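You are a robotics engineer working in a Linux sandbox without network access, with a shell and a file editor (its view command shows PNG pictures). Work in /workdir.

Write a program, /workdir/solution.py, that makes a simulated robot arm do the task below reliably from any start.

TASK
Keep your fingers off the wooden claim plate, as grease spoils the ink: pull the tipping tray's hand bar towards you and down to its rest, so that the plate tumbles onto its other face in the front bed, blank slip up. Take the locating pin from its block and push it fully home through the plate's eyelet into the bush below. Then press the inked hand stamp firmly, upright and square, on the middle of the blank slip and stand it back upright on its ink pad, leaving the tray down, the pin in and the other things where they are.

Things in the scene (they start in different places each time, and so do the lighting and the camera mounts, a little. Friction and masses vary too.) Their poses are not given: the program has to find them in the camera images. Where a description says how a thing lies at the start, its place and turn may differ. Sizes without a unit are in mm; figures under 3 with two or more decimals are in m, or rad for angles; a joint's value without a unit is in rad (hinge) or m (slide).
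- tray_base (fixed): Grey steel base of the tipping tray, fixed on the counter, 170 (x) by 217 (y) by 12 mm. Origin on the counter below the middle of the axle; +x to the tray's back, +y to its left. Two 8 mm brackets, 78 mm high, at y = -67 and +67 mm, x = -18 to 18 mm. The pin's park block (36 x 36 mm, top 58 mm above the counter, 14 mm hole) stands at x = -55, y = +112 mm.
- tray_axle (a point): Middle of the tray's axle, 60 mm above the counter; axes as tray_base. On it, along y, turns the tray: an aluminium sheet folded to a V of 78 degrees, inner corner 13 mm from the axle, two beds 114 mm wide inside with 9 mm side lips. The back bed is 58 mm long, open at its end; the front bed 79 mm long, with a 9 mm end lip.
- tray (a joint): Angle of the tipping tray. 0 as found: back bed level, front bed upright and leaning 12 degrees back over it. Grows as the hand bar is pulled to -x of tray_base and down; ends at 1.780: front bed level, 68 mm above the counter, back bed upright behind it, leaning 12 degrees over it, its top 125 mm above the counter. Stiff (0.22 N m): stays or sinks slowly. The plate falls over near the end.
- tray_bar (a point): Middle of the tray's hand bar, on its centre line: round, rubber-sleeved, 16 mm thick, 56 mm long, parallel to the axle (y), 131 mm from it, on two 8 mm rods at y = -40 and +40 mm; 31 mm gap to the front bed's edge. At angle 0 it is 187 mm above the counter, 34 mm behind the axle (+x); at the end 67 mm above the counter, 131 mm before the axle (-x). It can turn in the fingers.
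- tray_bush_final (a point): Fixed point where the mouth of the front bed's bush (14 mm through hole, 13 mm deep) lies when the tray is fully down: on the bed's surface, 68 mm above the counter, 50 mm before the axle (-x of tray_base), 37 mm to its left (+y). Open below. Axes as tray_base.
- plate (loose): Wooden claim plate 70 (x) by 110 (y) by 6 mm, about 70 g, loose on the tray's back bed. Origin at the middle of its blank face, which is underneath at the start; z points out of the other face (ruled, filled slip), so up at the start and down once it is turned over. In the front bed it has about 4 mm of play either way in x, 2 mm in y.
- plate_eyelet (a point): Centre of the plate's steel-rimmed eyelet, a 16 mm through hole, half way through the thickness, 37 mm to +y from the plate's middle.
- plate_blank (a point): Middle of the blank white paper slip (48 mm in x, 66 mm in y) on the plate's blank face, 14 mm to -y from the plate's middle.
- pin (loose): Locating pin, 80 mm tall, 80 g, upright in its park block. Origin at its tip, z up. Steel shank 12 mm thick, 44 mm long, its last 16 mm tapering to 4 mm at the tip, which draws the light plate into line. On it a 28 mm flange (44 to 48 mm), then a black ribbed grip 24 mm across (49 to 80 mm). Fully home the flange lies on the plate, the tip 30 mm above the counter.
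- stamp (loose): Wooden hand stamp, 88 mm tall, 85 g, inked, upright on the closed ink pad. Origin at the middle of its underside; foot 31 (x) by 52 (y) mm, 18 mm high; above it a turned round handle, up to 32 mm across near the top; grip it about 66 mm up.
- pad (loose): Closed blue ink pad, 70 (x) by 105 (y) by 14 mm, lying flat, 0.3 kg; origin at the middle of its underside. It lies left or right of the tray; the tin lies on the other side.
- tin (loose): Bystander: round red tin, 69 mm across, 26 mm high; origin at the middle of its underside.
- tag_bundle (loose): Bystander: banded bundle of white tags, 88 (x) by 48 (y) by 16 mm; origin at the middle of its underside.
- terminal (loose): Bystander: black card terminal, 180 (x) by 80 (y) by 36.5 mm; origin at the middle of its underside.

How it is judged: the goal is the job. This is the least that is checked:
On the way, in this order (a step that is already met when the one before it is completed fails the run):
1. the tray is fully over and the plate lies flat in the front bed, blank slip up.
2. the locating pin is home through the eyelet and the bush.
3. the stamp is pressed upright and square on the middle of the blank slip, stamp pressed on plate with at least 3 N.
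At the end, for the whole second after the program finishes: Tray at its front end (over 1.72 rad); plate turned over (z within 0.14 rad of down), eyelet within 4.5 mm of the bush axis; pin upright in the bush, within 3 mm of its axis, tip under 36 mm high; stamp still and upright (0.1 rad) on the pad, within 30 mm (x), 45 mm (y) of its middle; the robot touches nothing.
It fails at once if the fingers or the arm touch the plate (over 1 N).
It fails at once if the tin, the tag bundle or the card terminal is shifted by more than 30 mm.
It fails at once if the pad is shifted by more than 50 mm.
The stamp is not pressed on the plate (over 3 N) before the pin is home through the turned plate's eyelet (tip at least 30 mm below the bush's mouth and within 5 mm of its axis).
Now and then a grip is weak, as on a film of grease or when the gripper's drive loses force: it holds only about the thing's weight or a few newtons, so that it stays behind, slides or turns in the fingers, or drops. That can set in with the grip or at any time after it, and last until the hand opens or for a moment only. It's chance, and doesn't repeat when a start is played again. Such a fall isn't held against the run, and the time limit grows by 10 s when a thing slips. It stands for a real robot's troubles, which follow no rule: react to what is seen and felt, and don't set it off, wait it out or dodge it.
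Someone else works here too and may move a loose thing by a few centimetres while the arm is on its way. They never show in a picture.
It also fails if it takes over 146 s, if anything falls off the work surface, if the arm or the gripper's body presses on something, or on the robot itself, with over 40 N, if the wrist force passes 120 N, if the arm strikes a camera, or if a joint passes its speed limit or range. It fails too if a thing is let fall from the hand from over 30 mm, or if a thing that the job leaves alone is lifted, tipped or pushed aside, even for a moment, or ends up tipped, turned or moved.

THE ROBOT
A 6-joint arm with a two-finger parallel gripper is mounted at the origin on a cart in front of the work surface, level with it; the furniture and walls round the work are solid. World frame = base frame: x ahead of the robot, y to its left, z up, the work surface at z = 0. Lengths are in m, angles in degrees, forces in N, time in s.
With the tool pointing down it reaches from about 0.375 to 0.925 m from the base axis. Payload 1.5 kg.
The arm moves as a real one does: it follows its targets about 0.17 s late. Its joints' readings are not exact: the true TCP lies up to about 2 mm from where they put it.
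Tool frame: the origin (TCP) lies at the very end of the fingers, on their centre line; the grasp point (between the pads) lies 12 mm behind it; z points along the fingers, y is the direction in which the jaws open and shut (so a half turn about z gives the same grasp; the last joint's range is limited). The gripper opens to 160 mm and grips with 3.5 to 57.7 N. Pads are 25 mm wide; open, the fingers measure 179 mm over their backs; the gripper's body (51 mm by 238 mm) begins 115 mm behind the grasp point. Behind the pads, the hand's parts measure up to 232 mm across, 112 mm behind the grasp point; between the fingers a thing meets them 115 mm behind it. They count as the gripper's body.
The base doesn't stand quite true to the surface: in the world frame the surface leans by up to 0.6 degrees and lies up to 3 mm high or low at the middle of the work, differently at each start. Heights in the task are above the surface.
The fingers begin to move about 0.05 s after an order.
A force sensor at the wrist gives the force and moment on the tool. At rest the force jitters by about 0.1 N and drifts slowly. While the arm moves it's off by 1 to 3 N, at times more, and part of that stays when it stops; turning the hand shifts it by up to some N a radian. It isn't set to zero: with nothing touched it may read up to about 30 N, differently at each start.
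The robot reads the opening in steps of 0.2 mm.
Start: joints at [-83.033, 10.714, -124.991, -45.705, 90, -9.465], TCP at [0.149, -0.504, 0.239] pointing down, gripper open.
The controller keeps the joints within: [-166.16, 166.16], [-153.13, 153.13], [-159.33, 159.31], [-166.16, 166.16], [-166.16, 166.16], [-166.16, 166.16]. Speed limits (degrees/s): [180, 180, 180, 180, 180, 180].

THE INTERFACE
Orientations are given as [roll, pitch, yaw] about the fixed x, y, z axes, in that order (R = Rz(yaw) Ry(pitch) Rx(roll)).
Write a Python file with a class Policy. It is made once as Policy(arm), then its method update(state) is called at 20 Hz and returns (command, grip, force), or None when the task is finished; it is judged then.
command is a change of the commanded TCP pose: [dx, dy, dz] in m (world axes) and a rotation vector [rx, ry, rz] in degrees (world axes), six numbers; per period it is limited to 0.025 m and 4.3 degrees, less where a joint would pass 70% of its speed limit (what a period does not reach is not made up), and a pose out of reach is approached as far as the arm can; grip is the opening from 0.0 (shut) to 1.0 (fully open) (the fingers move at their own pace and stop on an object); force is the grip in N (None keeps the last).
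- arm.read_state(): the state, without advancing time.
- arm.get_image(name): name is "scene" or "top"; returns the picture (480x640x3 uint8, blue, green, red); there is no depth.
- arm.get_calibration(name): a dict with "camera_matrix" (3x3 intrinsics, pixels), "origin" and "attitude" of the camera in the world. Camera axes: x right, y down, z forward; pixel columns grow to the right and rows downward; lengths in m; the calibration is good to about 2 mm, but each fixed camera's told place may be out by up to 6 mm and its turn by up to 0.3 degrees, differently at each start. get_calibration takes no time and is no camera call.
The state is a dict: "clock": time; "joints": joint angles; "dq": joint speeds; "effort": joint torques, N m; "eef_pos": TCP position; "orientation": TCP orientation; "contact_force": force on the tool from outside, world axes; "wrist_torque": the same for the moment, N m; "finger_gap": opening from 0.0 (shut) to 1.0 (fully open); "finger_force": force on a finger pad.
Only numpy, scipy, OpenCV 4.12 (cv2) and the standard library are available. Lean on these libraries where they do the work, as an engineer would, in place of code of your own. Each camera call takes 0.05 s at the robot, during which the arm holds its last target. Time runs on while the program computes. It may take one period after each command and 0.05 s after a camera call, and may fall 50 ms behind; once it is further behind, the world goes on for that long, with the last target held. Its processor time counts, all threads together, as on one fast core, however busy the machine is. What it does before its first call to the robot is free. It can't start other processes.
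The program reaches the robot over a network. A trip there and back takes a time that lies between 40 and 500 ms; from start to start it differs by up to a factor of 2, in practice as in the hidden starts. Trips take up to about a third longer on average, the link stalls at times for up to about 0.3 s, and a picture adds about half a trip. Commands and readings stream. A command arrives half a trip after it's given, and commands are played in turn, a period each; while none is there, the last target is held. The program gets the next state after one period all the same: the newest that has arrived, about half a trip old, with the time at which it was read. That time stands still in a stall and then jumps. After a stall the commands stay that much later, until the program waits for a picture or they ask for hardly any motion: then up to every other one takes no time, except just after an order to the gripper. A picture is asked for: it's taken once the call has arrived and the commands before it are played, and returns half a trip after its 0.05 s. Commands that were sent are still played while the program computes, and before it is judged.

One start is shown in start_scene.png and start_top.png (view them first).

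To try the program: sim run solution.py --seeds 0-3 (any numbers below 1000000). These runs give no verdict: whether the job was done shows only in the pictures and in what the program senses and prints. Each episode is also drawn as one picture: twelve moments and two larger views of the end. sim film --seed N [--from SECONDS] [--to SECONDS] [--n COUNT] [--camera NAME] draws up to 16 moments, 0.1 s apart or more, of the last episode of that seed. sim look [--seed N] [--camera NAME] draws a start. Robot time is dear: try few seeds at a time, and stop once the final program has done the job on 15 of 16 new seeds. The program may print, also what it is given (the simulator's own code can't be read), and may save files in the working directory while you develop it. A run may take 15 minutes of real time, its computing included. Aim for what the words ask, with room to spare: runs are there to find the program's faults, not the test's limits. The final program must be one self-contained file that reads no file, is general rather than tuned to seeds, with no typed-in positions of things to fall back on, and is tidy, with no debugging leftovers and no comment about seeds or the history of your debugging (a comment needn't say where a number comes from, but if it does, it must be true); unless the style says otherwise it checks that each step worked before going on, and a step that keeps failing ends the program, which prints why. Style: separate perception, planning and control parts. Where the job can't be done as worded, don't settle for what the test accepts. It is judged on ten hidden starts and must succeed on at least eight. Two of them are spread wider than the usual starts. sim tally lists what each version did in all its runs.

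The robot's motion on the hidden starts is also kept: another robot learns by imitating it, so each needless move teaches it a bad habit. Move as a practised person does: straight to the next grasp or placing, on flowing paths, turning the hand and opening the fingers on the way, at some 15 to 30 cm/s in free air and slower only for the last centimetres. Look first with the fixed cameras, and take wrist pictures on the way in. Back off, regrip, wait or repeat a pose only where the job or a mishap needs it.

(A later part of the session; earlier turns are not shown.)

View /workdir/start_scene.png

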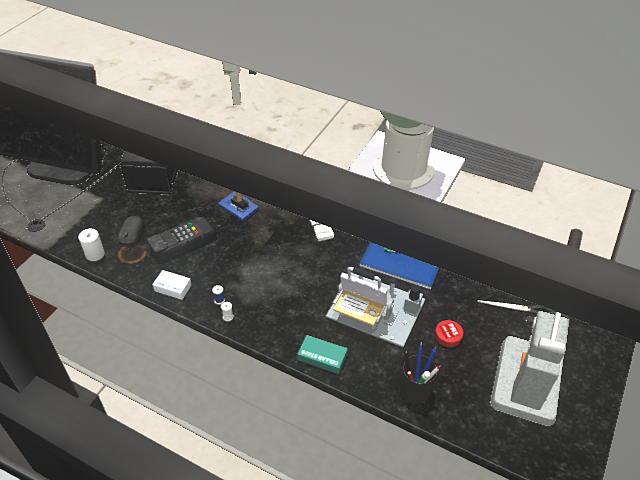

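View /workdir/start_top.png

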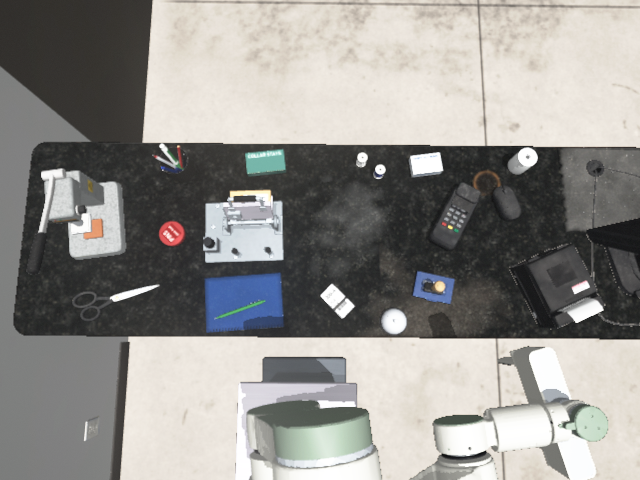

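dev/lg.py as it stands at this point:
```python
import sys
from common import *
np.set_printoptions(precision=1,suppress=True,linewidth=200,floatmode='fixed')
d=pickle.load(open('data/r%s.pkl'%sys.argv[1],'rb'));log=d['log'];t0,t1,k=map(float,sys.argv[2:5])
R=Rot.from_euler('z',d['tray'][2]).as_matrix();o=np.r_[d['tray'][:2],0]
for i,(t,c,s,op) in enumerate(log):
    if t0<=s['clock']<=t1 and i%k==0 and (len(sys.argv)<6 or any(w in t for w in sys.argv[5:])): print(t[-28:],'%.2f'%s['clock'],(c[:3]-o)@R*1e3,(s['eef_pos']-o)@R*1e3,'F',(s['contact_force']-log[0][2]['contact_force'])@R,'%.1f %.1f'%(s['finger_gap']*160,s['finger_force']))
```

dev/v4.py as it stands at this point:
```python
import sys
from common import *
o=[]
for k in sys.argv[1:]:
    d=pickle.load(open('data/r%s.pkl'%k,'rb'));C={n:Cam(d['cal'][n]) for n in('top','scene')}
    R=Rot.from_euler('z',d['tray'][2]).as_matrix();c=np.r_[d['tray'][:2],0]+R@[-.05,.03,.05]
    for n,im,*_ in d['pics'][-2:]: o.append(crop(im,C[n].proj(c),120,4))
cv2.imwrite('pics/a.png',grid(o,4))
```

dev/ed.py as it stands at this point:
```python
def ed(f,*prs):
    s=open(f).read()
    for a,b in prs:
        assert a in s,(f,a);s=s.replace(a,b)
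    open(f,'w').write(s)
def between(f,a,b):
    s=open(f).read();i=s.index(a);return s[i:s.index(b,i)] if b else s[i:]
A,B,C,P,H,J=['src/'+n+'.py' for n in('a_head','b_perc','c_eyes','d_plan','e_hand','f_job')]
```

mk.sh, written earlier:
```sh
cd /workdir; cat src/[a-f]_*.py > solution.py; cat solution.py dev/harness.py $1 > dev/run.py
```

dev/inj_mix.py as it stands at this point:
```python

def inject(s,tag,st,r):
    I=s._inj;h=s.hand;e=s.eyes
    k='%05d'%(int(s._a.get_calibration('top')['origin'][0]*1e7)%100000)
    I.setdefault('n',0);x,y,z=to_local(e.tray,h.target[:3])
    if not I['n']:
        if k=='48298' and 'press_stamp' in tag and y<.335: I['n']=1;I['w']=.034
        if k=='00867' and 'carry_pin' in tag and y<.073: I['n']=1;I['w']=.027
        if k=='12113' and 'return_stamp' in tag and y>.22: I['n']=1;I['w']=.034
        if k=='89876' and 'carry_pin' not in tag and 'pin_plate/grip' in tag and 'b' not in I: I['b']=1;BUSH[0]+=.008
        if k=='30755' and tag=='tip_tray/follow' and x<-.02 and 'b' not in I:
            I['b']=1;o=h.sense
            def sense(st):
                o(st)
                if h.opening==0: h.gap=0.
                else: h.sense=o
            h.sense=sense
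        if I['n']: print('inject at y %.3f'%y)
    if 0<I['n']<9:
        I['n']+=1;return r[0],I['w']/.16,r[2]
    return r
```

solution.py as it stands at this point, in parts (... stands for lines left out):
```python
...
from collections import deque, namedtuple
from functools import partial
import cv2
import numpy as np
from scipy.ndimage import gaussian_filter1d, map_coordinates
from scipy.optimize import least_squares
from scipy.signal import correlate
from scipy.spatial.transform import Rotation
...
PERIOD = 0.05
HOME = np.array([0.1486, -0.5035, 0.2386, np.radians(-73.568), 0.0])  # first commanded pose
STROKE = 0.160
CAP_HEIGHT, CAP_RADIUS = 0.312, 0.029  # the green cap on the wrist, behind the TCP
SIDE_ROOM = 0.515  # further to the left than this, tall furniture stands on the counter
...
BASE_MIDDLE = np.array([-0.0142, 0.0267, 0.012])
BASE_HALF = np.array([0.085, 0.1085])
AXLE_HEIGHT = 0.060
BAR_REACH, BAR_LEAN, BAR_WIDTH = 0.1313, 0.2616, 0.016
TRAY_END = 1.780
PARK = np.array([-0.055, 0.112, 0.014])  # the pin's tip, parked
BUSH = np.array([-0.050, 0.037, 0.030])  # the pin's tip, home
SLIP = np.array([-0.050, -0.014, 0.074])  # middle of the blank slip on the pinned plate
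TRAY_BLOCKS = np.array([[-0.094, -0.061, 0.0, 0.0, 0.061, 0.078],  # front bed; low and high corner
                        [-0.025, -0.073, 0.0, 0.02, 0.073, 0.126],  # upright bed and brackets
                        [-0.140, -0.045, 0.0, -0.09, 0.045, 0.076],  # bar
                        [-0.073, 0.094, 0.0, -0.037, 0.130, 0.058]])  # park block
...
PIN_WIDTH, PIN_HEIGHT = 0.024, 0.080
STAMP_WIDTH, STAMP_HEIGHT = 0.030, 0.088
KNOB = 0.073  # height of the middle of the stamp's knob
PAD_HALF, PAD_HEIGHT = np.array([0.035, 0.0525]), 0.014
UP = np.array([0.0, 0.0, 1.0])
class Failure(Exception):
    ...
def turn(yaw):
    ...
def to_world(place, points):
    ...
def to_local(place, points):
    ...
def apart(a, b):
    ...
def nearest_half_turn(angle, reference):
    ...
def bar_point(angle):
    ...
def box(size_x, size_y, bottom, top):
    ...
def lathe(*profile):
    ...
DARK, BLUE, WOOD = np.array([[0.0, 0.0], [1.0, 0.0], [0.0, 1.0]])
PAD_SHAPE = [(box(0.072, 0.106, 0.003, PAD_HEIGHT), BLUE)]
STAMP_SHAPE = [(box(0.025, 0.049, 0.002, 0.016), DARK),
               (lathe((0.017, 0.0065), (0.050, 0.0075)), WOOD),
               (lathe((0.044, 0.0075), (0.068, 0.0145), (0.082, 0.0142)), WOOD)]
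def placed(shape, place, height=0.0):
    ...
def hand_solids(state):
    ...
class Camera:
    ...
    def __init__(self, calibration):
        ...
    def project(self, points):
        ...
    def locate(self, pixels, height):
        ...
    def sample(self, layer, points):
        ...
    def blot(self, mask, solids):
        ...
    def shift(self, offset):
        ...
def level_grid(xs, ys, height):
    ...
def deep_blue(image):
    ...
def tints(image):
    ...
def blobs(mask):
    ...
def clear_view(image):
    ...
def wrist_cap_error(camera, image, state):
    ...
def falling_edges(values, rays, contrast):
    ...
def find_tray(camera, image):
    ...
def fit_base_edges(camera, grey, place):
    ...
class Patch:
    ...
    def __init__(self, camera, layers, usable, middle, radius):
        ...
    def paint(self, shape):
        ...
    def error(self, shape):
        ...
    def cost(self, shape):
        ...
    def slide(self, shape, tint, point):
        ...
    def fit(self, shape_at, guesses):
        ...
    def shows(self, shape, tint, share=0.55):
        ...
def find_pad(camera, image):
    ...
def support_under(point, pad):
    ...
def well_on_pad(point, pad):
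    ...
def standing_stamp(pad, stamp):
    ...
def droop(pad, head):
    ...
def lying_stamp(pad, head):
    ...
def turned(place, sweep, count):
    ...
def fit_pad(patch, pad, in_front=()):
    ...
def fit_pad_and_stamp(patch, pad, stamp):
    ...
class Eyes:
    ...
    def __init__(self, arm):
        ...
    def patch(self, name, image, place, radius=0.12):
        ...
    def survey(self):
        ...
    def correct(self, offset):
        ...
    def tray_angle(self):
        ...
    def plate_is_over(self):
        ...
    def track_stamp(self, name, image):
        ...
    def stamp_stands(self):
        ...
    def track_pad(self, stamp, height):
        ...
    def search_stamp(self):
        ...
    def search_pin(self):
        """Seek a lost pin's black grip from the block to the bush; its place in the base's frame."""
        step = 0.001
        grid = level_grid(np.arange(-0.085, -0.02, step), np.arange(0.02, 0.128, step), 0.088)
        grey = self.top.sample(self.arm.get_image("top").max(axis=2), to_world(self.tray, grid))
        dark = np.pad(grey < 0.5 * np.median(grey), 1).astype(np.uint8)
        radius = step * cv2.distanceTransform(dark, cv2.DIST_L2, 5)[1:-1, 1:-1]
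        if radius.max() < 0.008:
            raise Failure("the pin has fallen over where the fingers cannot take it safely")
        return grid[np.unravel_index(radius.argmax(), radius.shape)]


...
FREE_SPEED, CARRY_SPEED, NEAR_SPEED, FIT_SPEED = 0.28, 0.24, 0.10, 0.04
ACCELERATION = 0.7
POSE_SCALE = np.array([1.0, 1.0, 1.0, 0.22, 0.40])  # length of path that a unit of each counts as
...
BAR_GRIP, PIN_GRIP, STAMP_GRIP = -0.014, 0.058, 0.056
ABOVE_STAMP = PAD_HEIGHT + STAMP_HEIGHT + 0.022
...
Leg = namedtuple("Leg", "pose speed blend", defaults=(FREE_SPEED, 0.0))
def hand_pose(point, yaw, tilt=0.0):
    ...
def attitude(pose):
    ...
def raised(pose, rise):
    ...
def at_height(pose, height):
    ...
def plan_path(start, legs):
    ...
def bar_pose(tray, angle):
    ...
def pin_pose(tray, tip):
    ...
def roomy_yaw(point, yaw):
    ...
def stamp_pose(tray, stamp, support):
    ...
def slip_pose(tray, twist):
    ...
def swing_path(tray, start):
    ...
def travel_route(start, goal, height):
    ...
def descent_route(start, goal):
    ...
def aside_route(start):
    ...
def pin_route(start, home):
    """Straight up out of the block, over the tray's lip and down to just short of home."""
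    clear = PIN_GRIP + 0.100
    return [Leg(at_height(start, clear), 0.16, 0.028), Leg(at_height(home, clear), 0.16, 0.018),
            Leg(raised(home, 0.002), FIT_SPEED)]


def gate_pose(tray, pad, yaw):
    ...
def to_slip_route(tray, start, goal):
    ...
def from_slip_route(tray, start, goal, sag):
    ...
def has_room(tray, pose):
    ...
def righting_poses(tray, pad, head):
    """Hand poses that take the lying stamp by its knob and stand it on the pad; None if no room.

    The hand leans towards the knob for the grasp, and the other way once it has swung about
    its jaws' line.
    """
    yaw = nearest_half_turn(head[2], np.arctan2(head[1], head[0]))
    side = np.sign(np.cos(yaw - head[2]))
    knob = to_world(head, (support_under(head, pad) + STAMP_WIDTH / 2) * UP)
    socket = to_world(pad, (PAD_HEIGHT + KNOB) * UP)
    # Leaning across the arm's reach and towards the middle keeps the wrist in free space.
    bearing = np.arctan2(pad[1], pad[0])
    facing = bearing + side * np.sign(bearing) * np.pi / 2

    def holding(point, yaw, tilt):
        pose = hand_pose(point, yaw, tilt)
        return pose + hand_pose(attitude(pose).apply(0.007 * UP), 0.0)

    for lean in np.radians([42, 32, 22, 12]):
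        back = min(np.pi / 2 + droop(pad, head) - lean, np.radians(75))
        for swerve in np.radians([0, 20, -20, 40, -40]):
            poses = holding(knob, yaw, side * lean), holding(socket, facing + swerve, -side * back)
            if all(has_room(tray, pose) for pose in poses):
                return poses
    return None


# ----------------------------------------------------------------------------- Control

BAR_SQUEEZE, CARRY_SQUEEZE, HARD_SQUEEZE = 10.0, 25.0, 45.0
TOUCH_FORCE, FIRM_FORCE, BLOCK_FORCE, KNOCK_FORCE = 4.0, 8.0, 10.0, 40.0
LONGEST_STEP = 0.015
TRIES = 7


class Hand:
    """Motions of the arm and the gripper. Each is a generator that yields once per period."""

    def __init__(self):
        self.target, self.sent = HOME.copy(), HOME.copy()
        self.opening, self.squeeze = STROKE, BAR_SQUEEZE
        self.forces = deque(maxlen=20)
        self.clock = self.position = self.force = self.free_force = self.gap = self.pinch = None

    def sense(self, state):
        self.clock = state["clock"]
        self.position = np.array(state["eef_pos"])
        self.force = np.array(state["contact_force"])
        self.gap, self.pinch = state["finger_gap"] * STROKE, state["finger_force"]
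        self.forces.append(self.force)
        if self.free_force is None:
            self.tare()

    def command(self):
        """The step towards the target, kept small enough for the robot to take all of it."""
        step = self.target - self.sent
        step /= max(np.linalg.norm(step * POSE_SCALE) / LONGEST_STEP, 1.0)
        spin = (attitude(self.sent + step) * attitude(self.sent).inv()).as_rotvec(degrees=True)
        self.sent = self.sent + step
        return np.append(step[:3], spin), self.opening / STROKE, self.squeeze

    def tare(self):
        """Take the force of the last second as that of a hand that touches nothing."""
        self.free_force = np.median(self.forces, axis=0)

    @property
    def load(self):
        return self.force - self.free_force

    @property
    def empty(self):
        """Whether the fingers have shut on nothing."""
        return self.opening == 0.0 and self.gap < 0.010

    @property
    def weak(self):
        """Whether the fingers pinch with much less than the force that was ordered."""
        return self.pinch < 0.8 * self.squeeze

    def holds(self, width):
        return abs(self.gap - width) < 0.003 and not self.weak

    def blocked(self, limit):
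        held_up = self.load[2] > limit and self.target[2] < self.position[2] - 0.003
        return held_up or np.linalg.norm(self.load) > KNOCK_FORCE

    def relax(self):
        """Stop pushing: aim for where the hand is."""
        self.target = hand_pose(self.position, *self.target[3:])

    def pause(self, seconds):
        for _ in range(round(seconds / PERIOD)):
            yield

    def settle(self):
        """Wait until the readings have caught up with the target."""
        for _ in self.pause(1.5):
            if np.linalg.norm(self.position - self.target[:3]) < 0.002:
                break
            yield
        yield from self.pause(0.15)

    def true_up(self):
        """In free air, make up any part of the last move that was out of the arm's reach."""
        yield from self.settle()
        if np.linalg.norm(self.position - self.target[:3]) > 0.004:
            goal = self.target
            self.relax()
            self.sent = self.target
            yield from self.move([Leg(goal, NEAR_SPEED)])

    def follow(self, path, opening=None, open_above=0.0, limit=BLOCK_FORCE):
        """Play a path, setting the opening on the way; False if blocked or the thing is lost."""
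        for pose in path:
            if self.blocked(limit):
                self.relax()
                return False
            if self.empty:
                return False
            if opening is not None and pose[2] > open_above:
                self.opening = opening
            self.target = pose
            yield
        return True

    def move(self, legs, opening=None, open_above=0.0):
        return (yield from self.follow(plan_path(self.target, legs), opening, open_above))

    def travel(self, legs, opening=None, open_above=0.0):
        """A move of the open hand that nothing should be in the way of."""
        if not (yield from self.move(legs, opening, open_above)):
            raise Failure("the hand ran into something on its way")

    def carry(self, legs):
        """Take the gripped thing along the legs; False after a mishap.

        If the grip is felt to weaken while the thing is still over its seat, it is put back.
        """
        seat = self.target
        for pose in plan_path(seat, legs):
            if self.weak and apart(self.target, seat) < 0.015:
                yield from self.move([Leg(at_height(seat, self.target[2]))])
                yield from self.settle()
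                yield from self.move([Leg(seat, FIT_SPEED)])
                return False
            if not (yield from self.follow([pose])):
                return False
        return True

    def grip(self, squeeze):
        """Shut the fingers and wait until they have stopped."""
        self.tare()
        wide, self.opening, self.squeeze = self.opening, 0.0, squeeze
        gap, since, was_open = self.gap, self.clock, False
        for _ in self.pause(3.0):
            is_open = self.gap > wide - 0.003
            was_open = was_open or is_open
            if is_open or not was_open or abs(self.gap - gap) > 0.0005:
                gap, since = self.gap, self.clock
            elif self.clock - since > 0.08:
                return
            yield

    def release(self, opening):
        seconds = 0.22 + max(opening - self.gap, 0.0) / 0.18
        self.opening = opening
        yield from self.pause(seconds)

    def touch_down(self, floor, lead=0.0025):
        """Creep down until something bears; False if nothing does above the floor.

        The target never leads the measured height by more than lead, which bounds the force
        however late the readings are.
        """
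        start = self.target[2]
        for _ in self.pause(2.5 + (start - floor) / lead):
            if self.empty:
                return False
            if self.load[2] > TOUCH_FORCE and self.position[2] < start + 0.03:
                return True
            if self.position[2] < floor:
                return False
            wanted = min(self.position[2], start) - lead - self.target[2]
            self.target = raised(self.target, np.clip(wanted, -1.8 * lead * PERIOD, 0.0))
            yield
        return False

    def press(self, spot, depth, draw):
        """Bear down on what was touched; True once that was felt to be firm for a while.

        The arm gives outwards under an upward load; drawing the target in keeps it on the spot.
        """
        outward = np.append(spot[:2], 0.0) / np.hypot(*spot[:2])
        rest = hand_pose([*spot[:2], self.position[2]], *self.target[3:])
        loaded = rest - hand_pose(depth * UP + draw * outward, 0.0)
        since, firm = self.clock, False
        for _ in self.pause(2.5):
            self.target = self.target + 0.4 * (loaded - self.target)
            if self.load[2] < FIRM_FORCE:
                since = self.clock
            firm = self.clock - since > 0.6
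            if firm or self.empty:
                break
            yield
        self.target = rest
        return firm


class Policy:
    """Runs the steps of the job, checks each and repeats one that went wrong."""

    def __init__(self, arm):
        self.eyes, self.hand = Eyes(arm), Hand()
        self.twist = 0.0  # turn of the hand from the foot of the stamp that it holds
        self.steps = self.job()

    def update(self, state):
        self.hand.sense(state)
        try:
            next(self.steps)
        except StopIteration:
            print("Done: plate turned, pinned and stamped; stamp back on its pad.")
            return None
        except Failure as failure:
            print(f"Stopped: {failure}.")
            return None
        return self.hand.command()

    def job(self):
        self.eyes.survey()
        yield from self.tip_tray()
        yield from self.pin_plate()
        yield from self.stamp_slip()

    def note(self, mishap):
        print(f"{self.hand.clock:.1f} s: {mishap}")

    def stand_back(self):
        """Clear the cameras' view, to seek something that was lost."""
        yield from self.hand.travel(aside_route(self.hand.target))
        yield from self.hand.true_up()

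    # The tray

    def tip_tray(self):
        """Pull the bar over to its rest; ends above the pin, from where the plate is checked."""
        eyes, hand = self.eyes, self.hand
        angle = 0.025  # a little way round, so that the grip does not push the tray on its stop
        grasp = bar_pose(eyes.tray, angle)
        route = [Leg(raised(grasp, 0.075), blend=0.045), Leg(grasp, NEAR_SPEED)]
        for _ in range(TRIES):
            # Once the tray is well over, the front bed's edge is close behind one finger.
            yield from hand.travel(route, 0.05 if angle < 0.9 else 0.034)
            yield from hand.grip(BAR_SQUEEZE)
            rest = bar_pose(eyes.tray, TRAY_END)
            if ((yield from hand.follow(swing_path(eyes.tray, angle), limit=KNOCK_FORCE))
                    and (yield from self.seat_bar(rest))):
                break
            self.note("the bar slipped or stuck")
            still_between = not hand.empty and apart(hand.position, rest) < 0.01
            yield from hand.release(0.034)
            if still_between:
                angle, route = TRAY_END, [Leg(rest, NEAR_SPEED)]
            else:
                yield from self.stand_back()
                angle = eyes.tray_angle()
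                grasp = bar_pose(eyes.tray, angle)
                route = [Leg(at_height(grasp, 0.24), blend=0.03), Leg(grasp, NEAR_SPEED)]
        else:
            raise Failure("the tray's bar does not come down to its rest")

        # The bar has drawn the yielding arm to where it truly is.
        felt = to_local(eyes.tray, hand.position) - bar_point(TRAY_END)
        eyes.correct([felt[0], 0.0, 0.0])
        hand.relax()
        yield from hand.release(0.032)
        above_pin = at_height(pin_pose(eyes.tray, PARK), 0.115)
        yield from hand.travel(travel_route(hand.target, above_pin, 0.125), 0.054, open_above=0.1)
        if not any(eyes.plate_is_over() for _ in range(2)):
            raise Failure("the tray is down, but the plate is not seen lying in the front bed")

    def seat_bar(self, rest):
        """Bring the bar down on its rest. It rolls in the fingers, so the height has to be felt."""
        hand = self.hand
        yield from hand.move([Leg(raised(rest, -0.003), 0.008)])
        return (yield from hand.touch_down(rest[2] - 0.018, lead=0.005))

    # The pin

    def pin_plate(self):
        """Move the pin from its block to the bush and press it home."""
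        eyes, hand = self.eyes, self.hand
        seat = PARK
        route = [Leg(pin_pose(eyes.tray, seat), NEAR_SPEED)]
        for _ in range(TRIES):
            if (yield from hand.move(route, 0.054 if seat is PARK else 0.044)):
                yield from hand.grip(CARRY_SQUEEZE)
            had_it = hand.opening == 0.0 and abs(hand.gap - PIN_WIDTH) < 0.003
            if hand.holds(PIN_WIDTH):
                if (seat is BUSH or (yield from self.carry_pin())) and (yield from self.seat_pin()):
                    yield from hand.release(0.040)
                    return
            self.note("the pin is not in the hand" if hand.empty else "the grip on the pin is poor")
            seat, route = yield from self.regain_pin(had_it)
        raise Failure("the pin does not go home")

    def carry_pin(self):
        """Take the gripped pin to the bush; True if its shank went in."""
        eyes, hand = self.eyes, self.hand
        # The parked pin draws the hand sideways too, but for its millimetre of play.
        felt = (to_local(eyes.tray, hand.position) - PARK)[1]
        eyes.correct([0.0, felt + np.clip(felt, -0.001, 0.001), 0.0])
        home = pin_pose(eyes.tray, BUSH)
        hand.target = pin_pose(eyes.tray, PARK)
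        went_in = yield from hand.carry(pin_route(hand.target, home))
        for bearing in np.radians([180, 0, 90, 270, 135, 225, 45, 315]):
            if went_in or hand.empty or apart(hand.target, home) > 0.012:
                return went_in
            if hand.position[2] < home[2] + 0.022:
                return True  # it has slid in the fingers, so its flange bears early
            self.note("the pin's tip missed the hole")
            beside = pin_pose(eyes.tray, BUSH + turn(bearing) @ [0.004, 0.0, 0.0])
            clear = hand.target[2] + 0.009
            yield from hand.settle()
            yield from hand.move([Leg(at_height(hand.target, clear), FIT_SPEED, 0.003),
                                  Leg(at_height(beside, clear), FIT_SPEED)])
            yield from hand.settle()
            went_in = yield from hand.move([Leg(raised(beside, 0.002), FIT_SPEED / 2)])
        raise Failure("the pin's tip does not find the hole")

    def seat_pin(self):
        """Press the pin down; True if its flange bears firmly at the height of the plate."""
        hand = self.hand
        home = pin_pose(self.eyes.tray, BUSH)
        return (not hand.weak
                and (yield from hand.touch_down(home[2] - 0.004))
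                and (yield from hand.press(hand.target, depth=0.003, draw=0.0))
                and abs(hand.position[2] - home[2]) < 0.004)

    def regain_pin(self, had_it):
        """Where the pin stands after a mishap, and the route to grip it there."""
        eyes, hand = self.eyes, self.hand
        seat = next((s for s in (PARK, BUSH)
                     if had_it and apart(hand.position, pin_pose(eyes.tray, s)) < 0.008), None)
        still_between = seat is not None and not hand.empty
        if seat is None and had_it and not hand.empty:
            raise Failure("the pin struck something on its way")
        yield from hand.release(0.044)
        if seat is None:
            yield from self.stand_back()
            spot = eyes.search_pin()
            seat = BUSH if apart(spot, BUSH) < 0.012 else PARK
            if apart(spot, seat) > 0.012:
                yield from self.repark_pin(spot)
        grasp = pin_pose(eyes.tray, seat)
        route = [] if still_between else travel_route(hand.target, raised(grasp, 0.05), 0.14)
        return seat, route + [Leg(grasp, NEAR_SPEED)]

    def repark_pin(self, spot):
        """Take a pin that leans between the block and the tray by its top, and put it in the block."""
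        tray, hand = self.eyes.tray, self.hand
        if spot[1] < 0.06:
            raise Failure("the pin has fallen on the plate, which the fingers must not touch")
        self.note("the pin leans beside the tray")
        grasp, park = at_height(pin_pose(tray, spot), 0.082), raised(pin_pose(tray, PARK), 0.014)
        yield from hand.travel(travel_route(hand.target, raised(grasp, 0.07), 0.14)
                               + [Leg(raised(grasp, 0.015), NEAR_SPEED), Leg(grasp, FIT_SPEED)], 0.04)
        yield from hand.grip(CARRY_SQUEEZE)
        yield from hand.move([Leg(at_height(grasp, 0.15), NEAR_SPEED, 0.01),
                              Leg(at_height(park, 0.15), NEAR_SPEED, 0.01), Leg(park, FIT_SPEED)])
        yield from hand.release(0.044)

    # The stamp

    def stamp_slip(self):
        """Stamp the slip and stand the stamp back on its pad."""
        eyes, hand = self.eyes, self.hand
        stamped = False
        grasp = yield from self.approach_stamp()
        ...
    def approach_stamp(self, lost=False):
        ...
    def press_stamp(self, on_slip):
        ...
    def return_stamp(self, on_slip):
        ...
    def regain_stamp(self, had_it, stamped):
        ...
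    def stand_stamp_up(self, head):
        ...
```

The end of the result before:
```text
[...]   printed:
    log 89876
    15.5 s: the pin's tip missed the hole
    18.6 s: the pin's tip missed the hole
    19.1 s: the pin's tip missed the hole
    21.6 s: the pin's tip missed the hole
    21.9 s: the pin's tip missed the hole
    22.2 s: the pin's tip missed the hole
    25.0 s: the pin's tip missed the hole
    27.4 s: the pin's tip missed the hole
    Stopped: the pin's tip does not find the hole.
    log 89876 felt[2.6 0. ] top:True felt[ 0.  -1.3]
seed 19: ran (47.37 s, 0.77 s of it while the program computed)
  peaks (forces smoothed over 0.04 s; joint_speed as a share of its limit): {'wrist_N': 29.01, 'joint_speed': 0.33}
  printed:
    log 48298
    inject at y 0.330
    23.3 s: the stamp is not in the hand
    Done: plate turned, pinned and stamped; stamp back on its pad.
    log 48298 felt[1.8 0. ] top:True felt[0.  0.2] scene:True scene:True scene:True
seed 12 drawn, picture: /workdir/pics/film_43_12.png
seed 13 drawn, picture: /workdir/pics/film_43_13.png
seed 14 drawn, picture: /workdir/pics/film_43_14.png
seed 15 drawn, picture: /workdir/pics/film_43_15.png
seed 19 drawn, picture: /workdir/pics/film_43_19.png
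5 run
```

```bash
cd /workdir; python3 dev/lg.py 89876 14.8 22.5 3; echo; python3 dev/lg.py 00867 28 35 6; python3 dev/v4.py 00867
```

View /workdir/pics/a.png

```text
plate/carry_pin/carry/follow 14.94 [-42.0  37.0 125.3] [-44.0  48.0 154.5] F [ 0.1 -1.7 -0.3] 22.7 25.0
plate/carry_pin/carry/follow 15.09 [-42.0  37.0 119.3] [-42.6  39.0 146.2] F [ 0.4 -1.1 -0.4] 22.7 25.0
plate/carry_pin/carry/follow 15.24 [-42.0  37.0 113.3] [-42.7  37.6 138.4] F [-1.2 -0.0 -0.5] 22.7 25.0
plate/carry_pin/carry/follow 15.38 [-42.0  37.0 107.3] [-42.2  37.6 133.2] F [-1.1 -0.1  0.0] 22.7 25.0
plate/carry_pin/settle/pause 15.53 [-39.9  37.9 131.4] [-38.2  38.0 131.0] F [-4.3 -1.4 16.5] 22.7 25.1
_plate/carry_pin/move/follow 15.68 [-39.9  37.9 132.6] [-33.1  38.1 129.5] F [-2.0 -2.3 25.3] 22.7 25.1
_plate/carry_pin/move/follow 15.82 [-40.3  37.8 138.0] [-29.1  38.2 127.4] F [-4.5 -2.8 38.8] 22.7 25.2
_plate/carry_pin/move/follow 15.97 [-44.5  37.2 140.3] [-27.8  39.2 122.5] F [ 3.9 -1.1 29.3] 22.7 25.0
_plate/carry_pin/move/follow 16.13 [-46.0  37.0 140.4] [-39.2  37.0 121.7] F [-3.6 -2.9 -2.7] 22.7 25.0
pin_plate/carry_pin/settle 16.27 [-46.0  37.0 140.4] [-39.4  37.5 130.2] F [0.4 0.3 0.8] 22.7 25.0
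pin_plate/carry_pin/settle 16.44 [-46.0  37.0 140.4] [-41.1  37.3 135.1] F [-0.8  0.2 -1.1] 22.7 25.0
pin_plate/carry_pin/settle 16.57 [-46.0  37.0 140.4] [-41.6  37.1 140.0] F [-0.5 -0.4 -0.1] 22.7 25.0
plate/carry_pin/settle/pause 16.73 [-46.0  37.0 140.4] [-45.7  36.7 139.8] F [-1.0 -0.3 -0.5] 22.7 25.0
_plate/carry_pin/move/follow 16.89 [-46.0  37.0 139.8] [-46.1  36.8 139.9] F [-0.8 -0.5 -0.5] 22.7 25.0
_plate/carry_pin/move/follow 17.04 [-46.0  37.0 138.1] [-46.3  36.8 139.9] F [-0.7 -0.5 -0.4] 22.7 25.0
_plate/carry_pin/move/follow 17.19 [-46.0  37.0 135.2] [-46.2  36.9 140.1] F [-0.9 -0.5 -0.6] 22.7 25.0
_plate/carry_pin/move/follow 17.34 [-46.0  37.0 132.2] [-46.1  36.9 140.2] F [-0.8 -0.5 -0.6] 22.7 25.0
_plate/carry_pin/move/follow 17.48 [-46.0  37.0 129.2] [-45.9  37.0 140.4] F [-1.0 -0.8 -0.8] 22.7 25.0
_plate/carry_pin/move/follow 17.64 [-46.0  37.0 126.2] [-45.7  37.0 139.2] F [-1.2 -0.1 -0.3] 22.7 25.0
_plate/carry_pin/move/follow 17.79 [-46.0  37.0 123.2] [-46.0  36.9 136.1] F [-1.1 -0.2 -0.5] 22.7 25.0
_plate/carry_pin/move/follow 17.94 [-46.0  37.0 120.2] [-46.1  36.9 132.9] F [-1.2 -0.3  0.0] 22.7 25.0
_plate/carry_pin/move/follow 18.08 [-46.0  37.0 117.2] [-46.1  36.9 130.1] F [-1.5 -0.3 -0.0] 22.7 25.0
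_plate/carry_pin/move/follow 18.23 [-46.0  37.0 114.2] [-46.0  36.9 127.1] F [-0.9 -0.4 -0.6] 22.7 25.0
_plate/carry_pin/move/follow 18.38 [-46.0  37.0 111.2] [-46.0  36.9 124.1] F [-0.9 -0.5 -0.6] 22.7 25.0
_plate/carry_pin/move/follow 18.53 [-46.0  37.0 108.2] [-44.2  37.2 122.8] F [-2.5 -1.1  8.7] 22.7 25.0
plate/carry_pin/settle/pause 18.67 [-42.6  37.3 122.1] [-42.3  37.3 121.9] F [-0.9 -1.4 12.1] 22.7 25.0
_plate/carry_pin/move/follow 18.83 [-42.6  37.3 123.3] [-39.9  37.4 120.5] F [-3.0 -2.3 20.3] 22.7 27.3
plate/carry_pin/settle/pause 18.98 [-39.5  37.6 119.8] [-39.3  37.7 119.6] F [-20.3  -8.6  45.0] 22.7 43.4
plate/carry_pin/settle/pause 19.14 [-38.8  37.8 119.1] [-38.7  37.8 118.9] F [-37.1 -13.6  70.0] 22.7 60.2
_plate/carry_pin/move/follow 19.29 [-38.8  37.8 120.3] [-40.9  37.5 120.7] F [ 0.5 -0.9  2.3] 22.7 25.9
_plate/carry_pin/move/follow 19.44 [-39.1  38.0 125.8] [-44.3  37.2 120.8] F [-1.8 -0.8 -0.8] 22.7 25.0
_plate/carry_pin/move/follow 19.57 [-41.6  40.6 128.1] [-41.1  37.9 120.8] F [-1.4 -0.9 -0.4] 22.7 25.2
pin_plate/carry_pin/settle 19.74 [-42.0  41.0 128.1] [-40.2  38.2 119.9] F [-17.6  -5.4  22.2] 22.7 39.3
pin_plate/carry_pin/settle 19.88 [-42.0  41.0 128.1] [-40.2  38.2 119.9] F [-17.7  -5.2  21.1] 22.7 39.2
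pin_plate/carry_pin/settle 20.04 [-42.0  41.0 128.1] [-40.4  38.0 122.5] F [-0.8 -0.8 -1.0] 22.7 25.0
pin_plate/carry_pin/settle 20.19 [-42.0  41.0 128.1] [-40.3  39.5 127.1] F [-1.5 -0.2 -0.3] 22.7 25.0
plate/carry_pin/settle/pause 20.34 [-42.0  41.0 128.1] [-41.3  40.6 128.0] F [-1.1  0.1 -0.6] 22.7 25.0
_plate/carry_pin/move/follow 20.49 [-42.0  41.0 127.1] [-41.9  40.8 127.8] F [-0.7 -0.3 -0.5] 22.7 25.0
_plate/carry_pin/move/follow 20.64 [-42.0  41.0 124.9] [-42.0  40.9 127.9] F [-0.7 -0.6 -0.6] 22.7 25.0
_plate/carry_pin/move/follow 20.79 [-42.0  41.0 121.9] [-42.0  40.9 128.0] F [-0.8 -0.5 -0.4] 22.7 25.0
_plate/carry_pin/move/follow 20.93 [-42.0  41.0 118.9] [-42.0  40.9 128.0] F [-0.8 -0.6 -0.5] 22.7 25.0
_plate/carry_pin/move/follow 21.09 [-42.0  41.0 115.9] [-42.2  40.9 127.7] F [-0.9 -0.7 -0.6] 22.7 25.0
_plate/carry_pin/move/follow 21.23 [-42.0  41.0 112.9] [-42.0  41.0 125.9] F [-0.6 -0.6 -0.6] 22.7 25.0
_plate/carry_pin/move/follow 21.37 [-42.0  41.0 109.9] [-42.2  40.9 123.1] F [-1.5 -0.7 -0.5] 22.7 25.0
_plate/carry_pin/move/follow 21.54 [-42.0  41.0 106.9] [-41.7  41.0 120.1] F [-5.2 -1.3  7.7] 22.7 29.2
plate/carry_pin/settle/pause 21.69 [-41.5  41.1 119.8] [-40.9  41.3 119.2] F [-20.0  -6.3  30.5] 22.7 40.2
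plate/carry_pin/settle/pause 21.83 [-40.7  41.3 119.0] [-40.2  41.4 118.5] F [-35.1 -10.1  52.2] 22.7 52.2
plate/carry_pin/settle/pause 21.98 [-40.0  41.5 118.3] [-39.6  41.6 117.8] F [-51.1 -15.5  75.7] 22.7 66.2
plate/carry_pin/settle/pause 22.14 [-39.4  41.7 117.5] [-39.7  41.7 117.5] F [-48.4 -15.6  73.1] 22.7 68.5
plate/carry_pin/settle/pause 22.28 [-40.5  41.4 118.4] [-41.2  41.2 119.5] F [-12.0  -4.2  15.9] 22.7 35.9
_plate/carry_pin/move/follow 22.43 [-40.5  41.4 121.3] [-41.2  41.2 119.4] F [-12.6  -4.5  16.4] 22.7 36.6

epark_pin/travel/move/follow 28.15 [-57.0  71.0  90.6] [-58.7  58.8 149.8] F [ 0.4 -0.5  0.1] 40.0 0.0
epark_pin/travel/move/follow 28.47 [-57.0  71.0  82.1] [-56.6  71.1 115.7] F [ 1.3 -0.2  0.2] 40.0 0.0
e/regain_pin/repark_pin/grip 28.77 [-57.0  71.0  82.0] [-57.0  70.9  92.6] F [ 1.3 -1.4 -1.0] 40.0 0.0
e/regain_pin/repark_pin/grip 29.06 [-57.0  71.0  82.0] [-57.1  70.9  82.9] F [ 0.9 -1.0 -0.4] 39.8 0.0
n_pin/repark_pin/move/follow 29.37 [-57.0  71.0  83.6] [-56.8  70.7  82.3] F [ 1.1 -1.3 -0.3] 22.1 24.4
n_pin/repark_pin/move/follow 29.67 [-57.0  71.0 109.9] [-56.7  70.8  82.2] F [ 1.1 -1.5  0.5] 22.1 24.5
n_pin/repark_pin/move/follow 29.97 [-57.0  71.3 139.8] [-57.5  70.7  82.3] F [ 1.5 -1.1 -0.3] 22.1 24.4
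n_pin/repark_pin/move/follow 30.27 [-55.8  94.6 150.0] [-57.5  70.7 105.7] F [ 1.4 -1.1 -1.6] 22.1 24.3
n_pin/repark_pin/move/follow 30.57 [-55.0 111.9 140.9] [-57.0  71.4 135.8] F [ 1.2 -0.8 -1.0] 22.1 24.4
n_pin/repark_pin/move/follow 30.87 [-55.0 112.0 128.8] [-56.0  91.0 150.0] F [ 0.9 -1.1 -1.5] 22.1 24.4
n_pin/repark_pin/move/follow 31.17 [-55.0 112.0 116.8] [-56.1 110.4 141.5] F [ 0.8 -0.7 -1.3] 22.1 24.4
n_pin/repark_pin/move/follow 31.47 [-55.0 112.0 104.8] [-54.6 111.7 130.5] F [ 0.7 -0.9 -1.0] 22.1 24.4
n_pin/repark_pin/move/follow 31.75 [-55.0 112.0  92.8] [-54.3 113.1 120.0] F [1.4 1.0 1.3] 22.1 25.4
pin/repark_pin/release/pause 32.07 [-55.0 112.0  86.1] [-55.5 110.0 105.4] F [ 0.0 -1.1 -2.1] 5.8 0.0
pin/repark_pin/release/pause 32.36 [-55.0 112.0  86.1] [-55.4 111.9  94.4] F [ 1.2 -0.1 -0.4] 0.4 0.0
pin_plate/move/follow 32.66 [-55.0 112.0  94.6] [-55.5 112.0  86.2] F [ 0.8 -0.8 -0.6] 14.5 0.0
pin_plate/move/follow 32.97 [-55.0 112.0 103.5] [-55.0 112.1  86.4] F [ 0.9 -0.8 -0.0] 43.8 0.0
pin_plate/move/follow 33.26 [-55.0 112.0  75.1] [-56.8 111.3  89.8] F [ 0.4 -0.8 -1.1] 53.9 0.0
pin_plate/grip 33.57 [-55.0 112.0  72.0] [-53.0 113.0 109.3] F [ 1.3 -0.7  1.0] 53.9 0.0
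pin_plate/grip 33.86 [-55.0 112.0  72.0] [-55.9 111.4  77.7] F [ 0.9 -1.1  0.1] 53.9 0.0
pin_plate/grip 34.17 [-55.0 112.0  72.0] [-54.7 112.1  72.6] F [ 1.0 -0.7  0.1] 18.7 0.0
ate/regain_pin/release/pause 34.47 [-55.0 112.0  72.0] [-54.9 112.0  72.2] F [ 0.5 -0.8 -0.3] 0.4 0.0
ate/regain_pin/release/pause 34.75 [-55.0 112.0  72.0] [-55.0 111.9  72.0] F [ 0.6 -0.7 -0.3] 0.4 0.0
```

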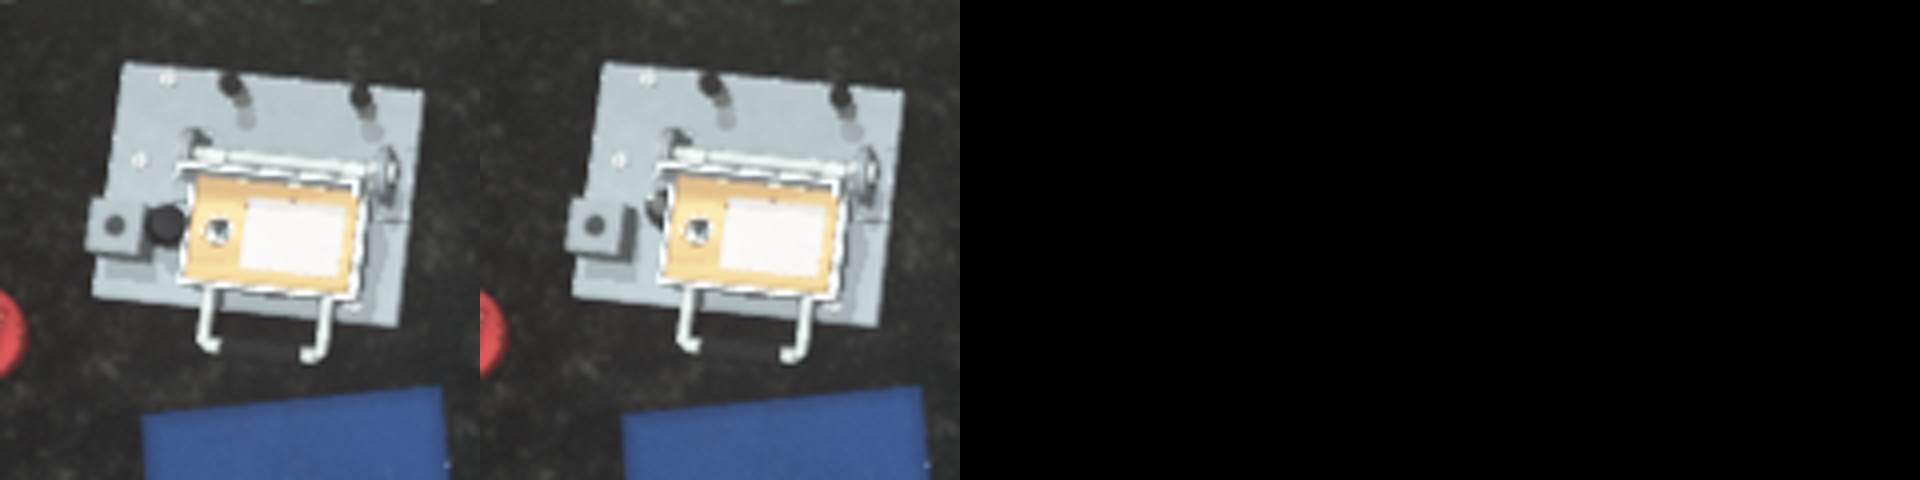

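```bash
cd /workdir; PYTHONPATH=dev python3 - <<'E'
from ed import *
ed(H,('''                self.relax()
                return False
''','''                self.relax()
                yield from self.pause(1.1)  # until the readings are of the relaxed arm
                return False
'''))
ed(P,('''            Leg(raised(home, 0.002), FIT_SPEED)]''','''            Leg(raised(home, 0.032), FIT_SPEED / 2), Leg(raised(home, 0.002), FIT_SPEED)]'''),
('over the tray\'s lip and down to just short of home','over the lip, slowly into the eyelet and nearly home'))
ed(J,(between(J,'    def repark_pin','    # The stamp\n'),''),
('                yield from self.repark_pin(spot)\n','                raise Failure("the pin has fallen where the fingers cannot take it safely")\n'),
(between(J,'            clear = hand.target[2] + 0.009','''        raise Failure("the pin's tip does'''),'''            clear = raised(beside, SLIP[2] - BUSH[2] + 0.004)
            yield from hand.move([Leg(at_height(hand.target, clear[2]), FIT_SPEED, 0.002),
                                  Leg(clear, FIT_SPEED)])
            yield from hand.settle()
            if (yield from hand.touch_down(clear[2] - 0.016, lead=0.004)):
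                hand.relax()
            else:
                went_in = yield from hand.move([Leg(raised(beside, 0.002), FIT_SPEED / 2)])
'''))
ed(C,('''        if radius.max() < 0.008:
            raise Failure("the pin has fallen over where the fingers cannot take it safely")
        return grid[np.unravel_index(radius.argmax(), radius.shape)]
''','''        spot = grid[np.unravel_index(radius.argmax(), radius.shape)]
        for seat in (PARK, BUSH):
            if radius.max() > 0.008 and apart(spot, seat) < 0.013:
                return seat
        raise Failure("the pin has fallen where the fingers cannot take it safely")
'''),("Seek a lost pin's black grip from the block to the bush; its place in the base's frame.","Seek a lost pin by its black grip; returns the hole it stands in, PARK or BUSH."))
ed(J,(between(J,'            spot = eyes.search_pin()','        grasp = pin_pose'),'            seat = eyes.search_pin()\n'))
ed('dev/inj_mix.py',('BUSH[0]+=.008','BUSH[0]-=.0085'),("y<.335","y<.30"),("k=='00867' and 'carry_pin' in tag and y<.073: I['n']=1;I['w']=.027","k=='55470' and 'press_stamp' in tag and y<.459: I['n']=1;I['w']=.034"))
E
sh dev/mk.sh dev/inj_mix.py; sim run dev/run.py --seeds 15,17,19
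```

View /workdir/pics/film_43_14.png

```text
seed 15: ran (46.26 s, 0.64 s of it while the program computed)
  peaks (forces smoothed over 0.04 s; joint_speed as a share of its limit): {'wrist_N': 26.41, 'joint_speed': 0.34}
  printed:
    log 89876
    19.3 s: the pin's tip missed the hole
    25.4 s: the grip on the pin is poor
    Done: plate turned, pinned and stamped; stamp back on its pad.
    log 89876 felt[2.6 0. ] top:True felt[ 0.  -1.3] scene:True scene:True
seed 17: ran (32.36 s, 0.64 s of it while the program computed)
  peaks (forces smoothed over 0.04 s; joint_speed as a share of its limit): {'wrist_N': 26.65, 'joint_speed': 0.32}
  printed:
    log 55470
    inject at y 0.458
    25.7 s: the stamp is not in the hand
    29.5 s: the stamp lies on its side
    Stopped: the stamp has fallen where the hand has no room to take it.
    log 55470 felt[0.4 0. ] top:True felt[ 0.  -0.2] scene:True
seed 19: ran (73.57 s, 0.96 s of it while the program computed)
  peaks (forces smoothed over 0.04 s; joint_speed as a share of its limit): {'wrist_N': 29.1, 'joint_speed': 0.41}
  printed:
    log 48298
    inject at y 0.299
    24.1 s: the stamp is not in the hand
    28.0 s: the stamp lies on its side
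    Done: plate turned, pinned and stamped; stamp back on its pad.
    log 48298 felt[1.8 0. ] top:True felt[0.  0.2] scene:True scene:True scene:True
seed 15 drawn, picture: /workdir/pics/film_46_15.png
seed 17 drawn, picture: /workdir/pics/film_46_17.png
seed 19 drawn, picture: /workdir/pics/film_46_19.png
3 run
```

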